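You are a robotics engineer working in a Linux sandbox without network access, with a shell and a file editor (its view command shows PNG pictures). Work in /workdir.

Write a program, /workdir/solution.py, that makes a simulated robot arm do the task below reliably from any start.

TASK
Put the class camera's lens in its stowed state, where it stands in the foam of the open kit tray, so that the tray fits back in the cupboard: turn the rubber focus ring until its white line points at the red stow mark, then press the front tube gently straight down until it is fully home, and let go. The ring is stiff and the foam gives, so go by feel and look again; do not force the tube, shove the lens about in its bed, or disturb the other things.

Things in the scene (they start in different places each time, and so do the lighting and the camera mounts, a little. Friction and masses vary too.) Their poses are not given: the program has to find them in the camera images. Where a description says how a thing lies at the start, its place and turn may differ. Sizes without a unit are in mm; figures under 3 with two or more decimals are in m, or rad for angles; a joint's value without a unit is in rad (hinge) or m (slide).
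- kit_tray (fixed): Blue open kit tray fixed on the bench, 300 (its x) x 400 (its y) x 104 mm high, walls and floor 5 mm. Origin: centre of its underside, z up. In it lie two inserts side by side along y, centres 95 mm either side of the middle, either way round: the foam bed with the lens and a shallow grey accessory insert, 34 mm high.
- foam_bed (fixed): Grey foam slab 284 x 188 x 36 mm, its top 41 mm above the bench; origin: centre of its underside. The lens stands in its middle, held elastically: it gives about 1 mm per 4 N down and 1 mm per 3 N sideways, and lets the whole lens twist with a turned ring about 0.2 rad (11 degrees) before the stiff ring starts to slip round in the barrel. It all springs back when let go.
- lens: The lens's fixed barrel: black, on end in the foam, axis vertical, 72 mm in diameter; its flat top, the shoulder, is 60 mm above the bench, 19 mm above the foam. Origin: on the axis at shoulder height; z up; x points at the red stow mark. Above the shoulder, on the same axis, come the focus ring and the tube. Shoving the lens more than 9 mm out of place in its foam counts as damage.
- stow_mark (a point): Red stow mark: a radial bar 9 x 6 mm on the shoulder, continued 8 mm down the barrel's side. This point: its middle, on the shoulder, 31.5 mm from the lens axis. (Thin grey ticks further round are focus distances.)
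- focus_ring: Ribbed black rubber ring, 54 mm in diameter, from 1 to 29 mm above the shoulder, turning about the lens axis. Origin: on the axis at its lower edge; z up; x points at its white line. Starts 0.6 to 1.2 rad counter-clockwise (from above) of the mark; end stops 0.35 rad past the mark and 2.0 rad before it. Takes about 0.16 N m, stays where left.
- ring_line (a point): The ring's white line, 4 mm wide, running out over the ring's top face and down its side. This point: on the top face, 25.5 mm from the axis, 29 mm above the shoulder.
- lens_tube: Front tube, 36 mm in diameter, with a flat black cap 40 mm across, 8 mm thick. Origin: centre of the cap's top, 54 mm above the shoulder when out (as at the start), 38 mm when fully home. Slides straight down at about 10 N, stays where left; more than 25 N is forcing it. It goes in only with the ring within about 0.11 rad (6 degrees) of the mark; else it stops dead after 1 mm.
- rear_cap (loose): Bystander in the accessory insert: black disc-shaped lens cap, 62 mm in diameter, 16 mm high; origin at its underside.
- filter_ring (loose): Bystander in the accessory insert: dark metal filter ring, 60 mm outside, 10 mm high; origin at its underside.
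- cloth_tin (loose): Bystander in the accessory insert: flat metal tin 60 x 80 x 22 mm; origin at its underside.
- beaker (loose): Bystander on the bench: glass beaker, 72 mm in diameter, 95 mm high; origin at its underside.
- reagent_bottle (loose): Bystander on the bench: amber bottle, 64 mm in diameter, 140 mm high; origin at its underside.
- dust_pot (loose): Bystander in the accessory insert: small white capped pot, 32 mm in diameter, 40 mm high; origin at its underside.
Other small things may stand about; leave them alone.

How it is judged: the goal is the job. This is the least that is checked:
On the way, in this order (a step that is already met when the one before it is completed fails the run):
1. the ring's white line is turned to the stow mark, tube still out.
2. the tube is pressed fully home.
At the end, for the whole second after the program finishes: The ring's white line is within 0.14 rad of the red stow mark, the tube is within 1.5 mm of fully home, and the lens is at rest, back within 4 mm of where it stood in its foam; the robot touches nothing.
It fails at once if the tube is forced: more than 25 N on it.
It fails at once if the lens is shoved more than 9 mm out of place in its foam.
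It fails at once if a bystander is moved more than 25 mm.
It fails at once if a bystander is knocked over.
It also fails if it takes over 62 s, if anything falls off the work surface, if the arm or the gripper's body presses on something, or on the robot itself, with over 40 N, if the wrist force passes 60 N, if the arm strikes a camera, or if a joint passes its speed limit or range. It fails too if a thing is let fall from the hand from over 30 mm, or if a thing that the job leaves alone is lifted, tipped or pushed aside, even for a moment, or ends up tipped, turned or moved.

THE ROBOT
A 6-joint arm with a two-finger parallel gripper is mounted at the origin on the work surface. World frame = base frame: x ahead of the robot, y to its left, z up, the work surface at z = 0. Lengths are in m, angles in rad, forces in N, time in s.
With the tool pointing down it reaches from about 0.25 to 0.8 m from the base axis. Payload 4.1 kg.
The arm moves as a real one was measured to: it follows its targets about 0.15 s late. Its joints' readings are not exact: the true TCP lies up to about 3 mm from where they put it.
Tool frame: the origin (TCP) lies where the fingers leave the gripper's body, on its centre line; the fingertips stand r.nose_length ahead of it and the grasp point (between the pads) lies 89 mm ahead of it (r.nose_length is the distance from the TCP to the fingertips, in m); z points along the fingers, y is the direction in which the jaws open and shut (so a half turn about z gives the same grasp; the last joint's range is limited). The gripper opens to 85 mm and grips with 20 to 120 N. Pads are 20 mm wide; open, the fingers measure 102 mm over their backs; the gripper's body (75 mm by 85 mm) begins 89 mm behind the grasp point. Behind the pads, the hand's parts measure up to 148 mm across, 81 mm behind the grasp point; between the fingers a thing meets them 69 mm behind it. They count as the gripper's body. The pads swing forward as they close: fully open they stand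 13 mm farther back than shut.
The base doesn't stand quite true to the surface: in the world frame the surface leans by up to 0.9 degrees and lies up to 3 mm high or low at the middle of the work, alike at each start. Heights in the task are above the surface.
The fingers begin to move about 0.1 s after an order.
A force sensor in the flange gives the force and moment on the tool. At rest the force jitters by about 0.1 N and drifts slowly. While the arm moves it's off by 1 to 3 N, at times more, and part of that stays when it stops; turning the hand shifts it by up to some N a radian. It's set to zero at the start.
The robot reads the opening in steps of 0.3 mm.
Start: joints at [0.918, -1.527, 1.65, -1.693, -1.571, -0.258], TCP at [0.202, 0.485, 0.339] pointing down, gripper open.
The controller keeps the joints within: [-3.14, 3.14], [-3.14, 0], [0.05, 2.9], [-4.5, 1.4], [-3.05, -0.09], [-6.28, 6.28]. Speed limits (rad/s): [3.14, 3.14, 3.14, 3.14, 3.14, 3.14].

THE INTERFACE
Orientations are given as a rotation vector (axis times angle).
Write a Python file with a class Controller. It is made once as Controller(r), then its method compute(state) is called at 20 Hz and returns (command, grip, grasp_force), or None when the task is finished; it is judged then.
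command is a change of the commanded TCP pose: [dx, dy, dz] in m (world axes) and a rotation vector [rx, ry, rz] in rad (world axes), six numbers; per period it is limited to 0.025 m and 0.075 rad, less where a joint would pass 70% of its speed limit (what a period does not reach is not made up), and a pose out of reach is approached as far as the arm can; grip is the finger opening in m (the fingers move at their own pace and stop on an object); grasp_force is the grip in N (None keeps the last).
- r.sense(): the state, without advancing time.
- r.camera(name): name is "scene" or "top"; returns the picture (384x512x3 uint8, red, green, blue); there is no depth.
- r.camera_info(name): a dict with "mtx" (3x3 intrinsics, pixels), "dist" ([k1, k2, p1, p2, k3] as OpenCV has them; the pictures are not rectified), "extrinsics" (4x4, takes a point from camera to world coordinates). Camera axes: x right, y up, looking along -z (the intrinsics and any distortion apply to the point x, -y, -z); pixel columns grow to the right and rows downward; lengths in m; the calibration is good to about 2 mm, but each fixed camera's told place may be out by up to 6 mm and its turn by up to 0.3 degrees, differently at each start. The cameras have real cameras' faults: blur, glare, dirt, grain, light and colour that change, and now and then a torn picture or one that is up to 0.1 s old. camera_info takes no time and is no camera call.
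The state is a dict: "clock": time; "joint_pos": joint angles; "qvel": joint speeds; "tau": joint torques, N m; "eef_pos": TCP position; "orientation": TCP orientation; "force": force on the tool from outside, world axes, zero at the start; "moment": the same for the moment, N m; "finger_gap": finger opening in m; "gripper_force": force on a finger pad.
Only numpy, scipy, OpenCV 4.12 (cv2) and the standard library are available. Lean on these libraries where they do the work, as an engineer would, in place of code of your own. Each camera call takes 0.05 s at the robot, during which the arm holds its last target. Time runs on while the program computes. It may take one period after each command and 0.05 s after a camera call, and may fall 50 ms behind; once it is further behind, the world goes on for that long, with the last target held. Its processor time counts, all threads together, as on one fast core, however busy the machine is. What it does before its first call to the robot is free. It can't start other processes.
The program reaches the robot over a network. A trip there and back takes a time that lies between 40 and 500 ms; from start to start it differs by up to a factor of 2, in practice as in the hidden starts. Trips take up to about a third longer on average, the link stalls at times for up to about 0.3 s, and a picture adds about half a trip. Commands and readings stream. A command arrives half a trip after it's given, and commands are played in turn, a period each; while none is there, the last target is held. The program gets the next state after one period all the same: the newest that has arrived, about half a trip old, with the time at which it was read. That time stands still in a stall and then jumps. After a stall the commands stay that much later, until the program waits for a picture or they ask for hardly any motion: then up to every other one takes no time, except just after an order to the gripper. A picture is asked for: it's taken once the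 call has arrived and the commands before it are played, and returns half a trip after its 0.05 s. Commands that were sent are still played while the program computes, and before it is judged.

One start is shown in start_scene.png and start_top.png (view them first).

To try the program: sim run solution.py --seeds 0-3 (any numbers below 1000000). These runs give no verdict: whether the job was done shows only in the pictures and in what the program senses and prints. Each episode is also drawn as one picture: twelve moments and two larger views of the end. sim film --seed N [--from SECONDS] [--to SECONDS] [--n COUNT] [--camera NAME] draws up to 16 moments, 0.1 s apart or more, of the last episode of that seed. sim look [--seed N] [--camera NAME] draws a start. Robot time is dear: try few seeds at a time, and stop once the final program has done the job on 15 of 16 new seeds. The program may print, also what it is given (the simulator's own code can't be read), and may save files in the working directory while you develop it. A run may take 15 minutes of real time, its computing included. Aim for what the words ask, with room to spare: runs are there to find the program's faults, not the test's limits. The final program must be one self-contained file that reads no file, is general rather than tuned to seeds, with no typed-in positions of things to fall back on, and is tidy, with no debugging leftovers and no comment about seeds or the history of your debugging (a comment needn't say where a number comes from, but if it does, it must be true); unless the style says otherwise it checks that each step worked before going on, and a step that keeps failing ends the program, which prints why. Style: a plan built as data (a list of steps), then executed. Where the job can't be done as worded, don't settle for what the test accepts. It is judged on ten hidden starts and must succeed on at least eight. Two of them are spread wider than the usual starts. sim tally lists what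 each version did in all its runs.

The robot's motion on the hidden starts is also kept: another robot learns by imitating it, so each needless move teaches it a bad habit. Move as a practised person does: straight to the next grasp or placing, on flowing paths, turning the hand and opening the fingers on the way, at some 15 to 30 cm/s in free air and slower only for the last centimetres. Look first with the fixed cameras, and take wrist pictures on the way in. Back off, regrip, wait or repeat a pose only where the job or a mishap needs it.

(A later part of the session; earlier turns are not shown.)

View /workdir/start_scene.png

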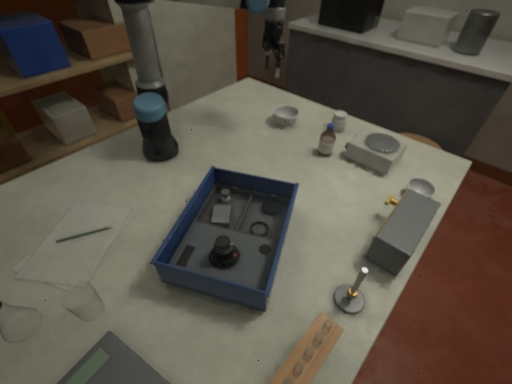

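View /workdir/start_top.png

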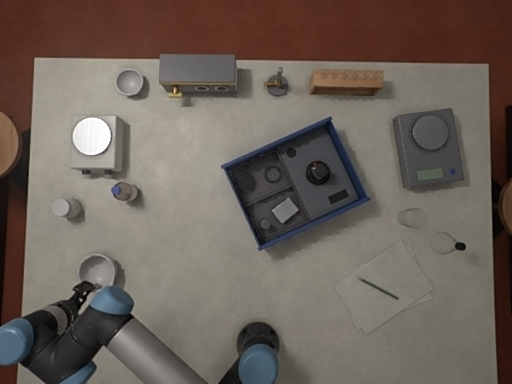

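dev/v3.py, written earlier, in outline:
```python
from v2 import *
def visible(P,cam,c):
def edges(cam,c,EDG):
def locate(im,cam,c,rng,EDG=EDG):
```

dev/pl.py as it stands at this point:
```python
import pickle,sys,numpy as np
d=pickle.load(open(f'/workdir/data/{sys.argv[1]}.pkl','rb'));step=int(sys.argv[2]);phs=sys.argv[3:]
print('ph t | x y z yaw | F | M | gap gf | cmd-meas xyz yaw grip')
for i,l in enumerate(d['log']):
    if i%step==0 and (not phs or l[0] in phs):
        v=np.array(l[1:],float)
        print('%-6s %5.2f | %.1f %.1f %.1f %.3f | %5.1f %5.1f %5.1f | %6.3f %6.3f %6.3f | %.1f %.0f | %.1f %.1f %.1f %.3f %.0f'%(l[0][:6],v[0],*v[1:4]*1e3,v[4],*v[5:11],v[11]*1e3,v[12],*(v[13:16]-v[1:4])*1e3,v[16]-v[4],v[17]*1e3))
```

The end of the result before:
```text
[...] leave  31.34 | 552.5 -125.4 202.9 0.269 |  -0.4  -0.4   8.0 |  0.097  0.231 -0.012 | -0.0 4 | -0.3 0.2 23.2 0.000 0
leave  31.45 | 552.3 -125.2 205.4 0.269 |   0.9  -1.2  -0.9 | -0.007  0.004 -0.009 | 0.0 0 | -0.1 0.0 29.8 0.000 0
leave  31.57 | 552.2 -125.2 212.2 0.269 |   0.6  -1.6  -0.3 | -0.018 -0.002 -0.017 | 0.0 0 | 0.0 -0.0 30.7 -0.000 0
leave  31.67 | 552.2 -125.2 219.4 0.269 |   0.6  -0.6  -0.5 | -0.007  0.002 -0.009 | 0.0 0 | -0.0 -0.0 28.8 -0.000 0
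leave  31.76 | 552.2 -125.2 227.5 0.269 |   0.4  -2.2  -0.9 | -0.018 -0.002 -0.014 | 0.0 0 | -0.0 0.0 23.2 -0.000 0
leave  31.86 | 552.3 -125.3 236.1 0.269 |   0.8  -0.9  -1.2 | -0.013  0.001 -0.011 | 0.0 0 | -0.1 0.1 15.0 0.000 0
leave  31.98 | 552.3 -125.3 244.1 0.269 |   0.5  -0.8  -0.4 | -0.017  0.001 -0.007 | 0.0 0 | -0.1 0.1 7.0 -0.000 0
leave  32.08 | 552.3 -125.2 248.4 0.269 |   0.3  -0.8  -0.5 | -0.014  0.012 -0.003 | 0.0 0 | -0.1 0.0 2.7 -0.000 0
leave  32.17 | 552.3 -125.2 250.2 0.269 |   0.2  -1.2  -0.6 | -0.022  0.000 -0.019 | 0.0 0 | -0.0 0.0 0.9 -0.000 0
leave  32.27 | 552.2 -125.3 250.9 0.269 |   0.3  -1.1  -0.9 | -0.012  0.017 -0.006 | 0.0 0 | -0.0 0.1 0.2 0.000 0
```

```bash
cd /workdir/dev; cat > mid.py <<'E'
from v3 import *
rows=[]
for n in sys.argv[1:]:
    d=pickle.load(open(f'../data/{n}.pkl','rb'));cs=Cam(d['scene']);b=d['ab'][1]
    o=cs.proj([b[0],b[1],.085]).astype(int)-[24,24];r=[]
    for im in [np.mean(d['img']['scene'],0)]+[(d['mid'][i][2]*.5+d['mid'][i+1][2]*.5) for i in range(0,len(d['mid']),2)]:
        cr=im[o[1]:o[1]+48,o[0]:o[0]+48];cr=np.clip(cr/np.median(cr)*110,0,255).astype(np.uint8)[:,:,::-1]
        r.append(cv2.resize(cr,None,fx=8,fy=8,interpolation=cv2.INTER_CUBIC))
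    rows.append(np.hstack(r))
cv2.imwrite('v.png',np.vstack(rows))
E
python3 mid.py x3 x4; python3 pl.py x3 3 back hold3 open | cut -c1-90; python3 pl.py x4 3 close turn hold stop hold2 back hold3 open| cut -c1-110
```

View /workdir/dev/v.png

```text
ph t | x y z yaw | F | M | gap gf | cmd-meas xyz yaw grip
back   14.24 | 552.6 -124.7 175.3 -0.680 |  -0.5  -0.2   2.6 |  0.773 -0.304  0.336 | 50.9
back   14.39 | 552.6 -124.7 175.3 -0.680 |  -1.0  -0.3   2.9 |  0.767 -0.301  0.338 | 50.9
back   14.54 | 552.7 -124.7 175.3 -0.673 |  -1.1  -0.3   2.6 |  0.731 -0.269  0.318 | 50.9
back   14.69 | 552.7 -124.6 175.3 -0.644 |  -1.0  -0.4   2.5 |  0.689 -0.249  0.303 | 50.9
back   14.83 | 552.7 -124.6 175.3 -0.598 |  -1.4  -1.4   3.1 |  0.640 -0.183  0.258 | 50.9
back   14.93 | 552.6 -124.6 175.3 -0.555 |  -1.1  -1.1   3.1 |  0.623 -0.166  0.223 | 50.9
back   14.93 | 552.6 -124.6 175.3 -0.555 |  -1.1  -1.1   3.1 |  0.623 -0.166  0.223 | 50.9
back   15.29 | 552.5 -124.7 175.3 -0.409 |  -0.7  -1.1   3.4 |  0.554 -0.073  0.107 | 50.9
back   15.43 | 552.5 -124.7 175.3 -0.354 |  -0.4  -1.3   2.9 |  0.512 -0.032  0.055 | 50.9
back   15.59 | 552.5 -124.8 175.2 -0.257 |  -1.0  -1.1   2.9 |  0.464  0.035 -0.015 | 50.9
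back   15.74 | 552.5 -124.8 175.3 -0.157 |   0.1  -1.0   2.8 |  0.396  0.092 -0.094 | 50.9
back   15.89 | 552.5 -124.9 175.3 -0.058 |  -0.4  -1.6   2.9 |  0.341  0.156 -0.171 | 50.9
back   16.04 | 552.4 -124.9 175.3 0.035 |  -1.4  -1.8   2.7 |  0.277  0.186 -0.180 | 50.9 
back   16.18 | 552.5 -124.9 175.2 0.113 |  -0.3  -1.8   3.2 |  0.223  0.215 -0.177 | 50.9 
hold3  16.34 | 552.5 -125.0 175.3 0.185 |  -0.5  -1.5   2.6 |  0.209  0.201 -0.178 | 50.9 
hold3  17.11 | 552.3 -125.2 175.2 0.269 |  -0.4  -0.5   2.8 |  0.284  0.138 -0.174 | 50.9 
hold3  17.24 | 552.3 -125.2 175.2 0.269 |  -0.7  -0.8   2.9 |  0.278  0.130 -0.167 | 50.9 
hold3  17.40 | 552.3 -125.2 175.2 0.269 |  -1.1  -0.7   2.4 |  0.277  0.132 -0.168 | 50.9 
open   17.53 | 552.3 -125.2 175.3 0.269 |  -0.6  -0.8   2.9 |  0.281  0.129 -0.158 | 50.9 
open   17.71 | 552.3 -125.2 175.2 0.269 |  -0.7  -0.6   2.6 |  0.291  0.134 -0.163 | 50.9 
open   17.86 | 552.2 -125.2 175.1 0.269 |   0.1  -1.1  -0.2 | -0.009  0.014 -0.012 | 68.0 
open   18.00 | 552.2 -125.2 175.0 0.269 |   0.3  -0.9  -0.6 | -0.012  0.005 -0.009 | 70.0 
ph t | x y z yaw | F | M | gap gf | cmd-meas xyz yaw grip
close   6.08 | 616.2 -155.1 175.0 0.669 |  -0.0   1.3   0.2 |  0.043  0.005 -0.010 | 84.9 0 | 1.3 -2.0 -0.0 0.
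close   6.23 | 616.2 -155.2 175.1 0.669 |  -0.1   1.3   0.1 |  0.032  0.004 -0.007 | 84.9 0 | 1.3 -2.0 -0.1 0.
close   6.38 | 616.2 -155.1 175.1 0.669 |  -0.3   1.4  -0.1 |  0.036 -0.008 -0.006 | 80.4 0 | 1.3 -2.0 -0.1 0.
close   6.53 | 616.2 -155.1 175.1 0.669 |  -0.2   1.1   0.2 |  0.036  0.007 -0.010 | 71.3 0 | 1.3 -2.0 -0.1 0.
close   6.68 | 616.5 -155.3 175.4 0.669 |   1.4  -0.9   2.0 | -0.631 -0.523 -0.013 | 67.7 1 | 1.3 -2.2 -0.4 0.
close   6.82 | 616.6 -155.6 175.7 0.669 |   3.7  -2.9   3.2 | -1.315 -1.089 -0.017 | 64.2 3 | 1.8 -2.6 -0.7 0.
close   6.97 | 616.9 -156.1 176.1 0.669 |   5.2  -5.1   5.1 | -1.942 -1.589 -0.021 | 60.6 4 | 2.3 -3.1 -1.1 0.
close   7.13 | 617.7 -157.0 176.3 0.669 |   5.8  -6.4   6.8 | -2.321 -1.839 -0.034 | 57.0 5 | 2.4 -3.4 -1.3 0.
close   7.28 | 618.5 -158.1 176.6 0.668 |   6.3  -6.8   8.7 | -2.569 -2.073 -0.045 | 53.5 6 | 2.5 -3.6 -1.6 0.
close   7.43 | 619.3 -159.1 176.7 0.669 |   4.2  -3.9  10.7 | -1.822 -1.405 -0.034 | 50.5 41 | 2.3 -3.2 -1.7 0
close   7.58 | 620.1 -160.0 176.6 0.669 |   1.7  -1.9  10.8 | -1.162 -0.805 -0.030 | 50.5 41 | 1.7 -2.7 -1.6 0
close   7.72 | 620.7 -160.6 176.5 0.669 |   0.8  -0.5  11.3 | -0.747 -0.447 -0.019 | 50.5 41 | 1.3 -2.3 -1.5 0
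turn    7.87 | 620.9 -160.9 176.4 0.669 |   0.9   0.1  11.5 | -0.498 -0.269 -0.006 | 50.5 41 | 1.3 -2.1 -1.4 -
turn    8.03 | 621.1 -161.2 176.4 0.669 |  -0.1   1.1  11.8 | -0.331 -0.141 -0.001 | 50.5 41 | 1.1 -1.9 -1.4 -
turn    8.18 | 621.3 -161.3 176.4 0.664 |  -0.4   1.2  11.7 | -0.235  0.021  0.002 | 50.5 41 | 0.9 -1.8 -1.4 -
turn    8.32 | 621.3 -161.3 176.3 0.642 |  -0.8   2.1  11.9 | -0.185  0.106  0.021 | 50.5 41 | 1.1 -1.8 -1.3 -
turn    8.48 | 621.3 -161.3 176.3 0.589 |  -1.8   1.7  12.6 | -0.086  0.181  0.062 | 50.5 41 | 1.1 -1.9 -1.3 -
turn    8.63 | 621.4 -161.3 176.3 0.518 |  -2.1   1.5  12.2 |  0.071  0.351  0.127 | 50.5 41 | 0.9 -1.9 -1.3 -
turn    8.77 | 621.5 -161.3 176.2 0.441 |  -1.7   3.4  12.7 |  0.252  0.463  0.160 | 50.5 41 | 0.9 -1.7 -1.2 -
turn    8.93 | 621.4 -161.3 176.3 0.330 |  -1.8   4.1  12.6 |  0.465  0.530  0.168 | 50.5 41 | 0.9 -1.5 -1.3 -
turn    9.07 | 621.4 -161.0 176.2 0.226 |  -2.1   4.1  13.1 |  0.622  0.564  0.167 | 50.5 41 | 0.9 -1.5 -1.2 -
turn    9.21 | 621.3 -160.8 176.2 0.123 |  -2.0   5.5  14.0 |  0.732  0.579  0.158 | 50.5 41 | 0.8 -1.2 -1.2 -
turn    9.38 | 621.3 -160.5 176.3 -0.008 |  -1.7   5.6  13.3 |  0.832  0.543  0.158 | 50.5 41 | 0.8 -1.2 -1.3 
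turn    9.53 | 621.2 -160.1 176.2 -0.124 |  -1.0   5.2  12.9 |  0.862  0.451  0.151 | 50.5 41 | 1.0 -1.1 -1.2 
turn    9.68 | 621.2 -159.8 176.2 -0.234 |  -0.8   5.5  13.2 |  0.840  0.381  0.150 | 50.5 41 | 1.1 -1.1 -1.2 
turn    9.82 | 621.3 -159.4 176.3 -0.329 |  -0.2   4.9  12.8 |  0.791  0.317  0.144 | 50.5 41 | 1.1 -1.2 -1.3 
turn    9.97 | 621.4 -159.0 176.3 -0.422 |  -0.2   5.0  13.2 |  0.735  0.265  0.139 | 50.5 41 | 1.1 -1.2 -1.3 
turn   10.13 | 621.5 -158.7 176.2 -0.495 |  -0.5   5.0  12.8 |  0.665  0.243  0.140 | 50.5 41 | 1.1 -1.2 -1.2 
hold   10.28 | 621.5 -158.4 176.3 -0.540 |  -0.9   4.9  12.6 |  0.541  0.244  0.124 | 50.5 41 | 1.0 -1.5 -1.3 
hold   10.89 | 621.7 -158.0 176.3 -0.571 |  -0.7   4.1  13.1 |  0.365  0.283  0.119 | 50.5 41 | 0.9 -1.9 -1.3 
hold   11.03 | 621.6 -158.0 176.3 -0.571 |  -0.6   4.3  12.8 |  0.379  0.283  0.116 | 50.5 41 | 0.9 -1.9 -1.3 
hold   11.20 | 621.6 -158.0 176.2 -0.571 |  -0.5   4.3  12.3 |  0.373  0.282  0.118 | 50.5 41 | 0.9 -1.9 -1.2 
hold   11.34 | 621.6 -158.1 176.3 -0.571 |  -0.7   4.3  12.9 |  0.372  0.271  0.109 | 50.5 41 | 0.9 -1.8 -1.3 
stop   11.50 | 621.6 -158.0 176.2 -0.571 |  -0.4   4.2  12.8 |  0.371  0.271  0.114 | 50.5 41 | 1.1 -1.6 -1.2 
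stop   11.65 | 621.7 -158.0 176.3 -0.571 |  -0.5   3.8  12.6 |  0.368  0.283  0.117 | 50.5 41 | 1.1 -1.4 -1.3 
stop   11.80 | 621.7 -157.8 176.3 -0.576 |  -0.4   3.9  13.0 |  0.212  0.324  0.112 | 50.5 41 | 1.1 -1.5 -1.3 
stop   11.95 | 621.8 -157.7 176.3 -0.597 |  -0.7   3.5  12.8 |  0.136  0.344  0.123 | 50.5 41 | 1.1 -1.6 -1.3 
stop   12.09 | 621.9 -157.5 176.3 -0.632 |  -0.1   3.4  12.6 |  0.123  0.332  0.121 | 50.5 41 | 1.2 -1.7 -1.3 
stop   12.22 | 622.0 -157.5 176.3 -0.676 |  -0.5   3.7  12.1 |  0.202  0.328  0.120 | 50.5 41 | 1.2 -1.5 -1.3 
stop   12.40 | 622.1 -157.4 176.3 -0.745 |   0.1   3.5  12.7 |  0.238  0.287  0.107 | 50.5 41 | 1.2 -1.6 -1.3 
stop   12.54 | 622.2 -157.2 176.3 -0.803 |   0.1   3.3  12.4 |  0.234  0.237  0.116 | 50.5 41 | 1.2 -1.6 -1.3 
stop   12.70 | 622.3 -157.2 176.3 -0.869 |   0.0   4.0  13.0 |  0.257  0.186  0.120 | 50.5 41 | 1.3 -1.4 -1.3 
stop   12.84 | 622.5 -157.1 176.3 -0.931 |   0.7   3.9  12.5 |  0.258  0.137  0.152 | 50.5 41 | 1.3 -1.5 -1.3 
stop   12.99 | 622.7 -156.8 176.3 -0.992 |   1.1   3.7  12.5 |  0.171  0.122  0.195 | 50.5 41 | 1.3 -1.5 -1.3 
stop   13.14 | 622.8 -156.8 176.3 -1.046 |   0.7   4.2  12.6 |  0.170  0.146  0.232 | 50.5 41 | 1.3 -1.5 -1.3 
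hold2  13.30 | 623.0 -156.6 176.3 -1.088 |   0.7   3.8  13.0 |  0.101  0.163  0.255 | 50.5 41 | 1.2 -1.5 -1.3 
hold2  13.42 | 623.1 -156.6 176.3 -1.108 |   0.2   4.0  12.4 |  0.048  0.223  0.278 | 50.5 41 | 1.1 -1.6 -1.3 
hold2  13.60 | 623.3 -156.4 176.3 -1.119 |   0.0   3.3  12.5 | -0.025  0.292  0.281 | 50.5 41 | 1.0 -1.7 -1.3 
back   13.73 | 623.3 -156.4 176.3 -1.120 |   0.2   3.3  12.3 | -0.023  0.298  0.284 | 50.5 41 | 1.1 -1.7 -1.3 
back   13.90 | 623.3 -156.4 176.3 -1.121 |   0.2   3.4  12.5 | -0.017  0.315  0.279 | 50.5 41 | 1.3 -1.6 -1.3 
back   14.05 | 623.4 -156.3 176.3 -1.117 |  -0.1   3.0  12.6 | -0.069  0.422  0.270 | 50.5 41 | 1.2 -1.6 -1.3 
back   14.18 | 623.6 -156.3 176.3 -1.098 |  -0.8   2.9  12.6 | -0.117  0.543  0.250 | 50.5 41 | 1.2 -1.7 -1.3 
back   14.35 | 623.6 -156.3 176.3 -1.051 |  -1.5   2.8  12.7 | -0.150  0.732  0.213 | 50.5 41 | 1.1 -1.7 -1.3 
back   14.49 | 623.6 -156.4 176.3 -0.991 |  -2.6   2.3  13.3 | -0.174  0.890  0.163 | 50.5 41 | 0.9 -1.7 -1.3 
back   14.65 | 623.6 -156.4 176.3 -0.915 |  -2.4   2.7  13.1 | -0.246  1.019  0.098 | 50.5 41 | 0.8 -1.7 -1.3 
back   14.78 | 623.5 -156.5 176.2 -0.838 |  -2.8   1.3  12.7 | -0.339  1.131  0.044 | 50.5 41 | 0.7 -1.8 -1.2 
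back   14.94 | 623.3 -156.6 176.2 -0.737 |  -3.3   1.3  12.2 | -0.449  1.185 -0.031 | 50.5 41 | 0.7 -1.8 -1.2 
back   15.09 | 623.1 -156.8 176.2 -0.636 |  -3.8   0.5  12.1 | -0.523  1.238 -0.112 | 50.5 41 | 0.6 -1.9 -1.2 
back   15.25 | 622.9 -156.9 176.2 -0.531 |  -3.1   0.9  12.7 | -0.591  1.230 -0.196 | 50.5 41 | 0.7 -2.0 -1.2 
back   15.39 | 622.6 -157.1 176.2 -0.441 |  -3.0   0.4  13.1 | -0.643  1.207 -0.221 | 50.5 41 | 0.7 -2.0 -1.2 
back   15.54 | 622.4 -157.4 176.2 -0.354 |  -3.3   0.0  12.9 | -0.687  1.149 -0.222 | 50.5 41 | 0.6 -2.0 -1.2 
back   15.68 | 622.2 -157.6 176.2 -0.284 |  -3.3   0.3  13.2 | -0.690  1.092 -0.220 | 50.5 41 | 0.6 -2.0 -1.2 
hold3  15.85 | 622.0 -157.9 176.3 -0.220 |  -2.9   0.7  13.2 | -0.643  0.958 -0.212 | 50.5 41 | 0.7 -1.9 -1.3 
hold3  15.98 | 621.8 -158.1 176.3 -0.188 |  -2.8   1.0  12.1 | -0.562  0.844 -0.216 | 50.5 41 | 0.8 -1.7 -1.3 
hold3  16.62 | 621.6 -158.2 176.3 -0.171 |  -2.9   1.0  12.1 | -0.489  0.751 -0.202 | 50.5 41 | 1.0 -1.5 -1.3 
hold3  16.74 | 621.6 -158.3 176.3 -0.171 |  -2.7   1.5  12.1 | -0.489  0.751 -0.200 | 50.5 41 | 1.0 -1.5 -1.3 
open   16.91 | 621.6 -158.2 176.3 -0.171 |  -2.7   0.9  12.5 | -0.499  0.746 -0.194 | 50.5 41 | 1.0 -1.5 -1.3 
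open   17.05 | 621.6 -158.2 176.3 -0.171 |  -2.4   1.1  12.7 | -0.495  0.761 -0.204 | 50.5 41 | 1.0 -1.5 -1.3 
open   17.21 | 621.4 -158.0 175.7 -0.171 |   0.5   3.1  -0.1 |  0.117 -0.002 -0.022 | 59.0 0 | 1.2 -1.8 -0.7 0
open   17.37 | 621.3 -157.7 175.0 -0.171 |   0.7   3.3  -0.2 |  0.089 -0.026 -0.028 | 70.0 0 | 1.3 -2.0 -0.0 0
```

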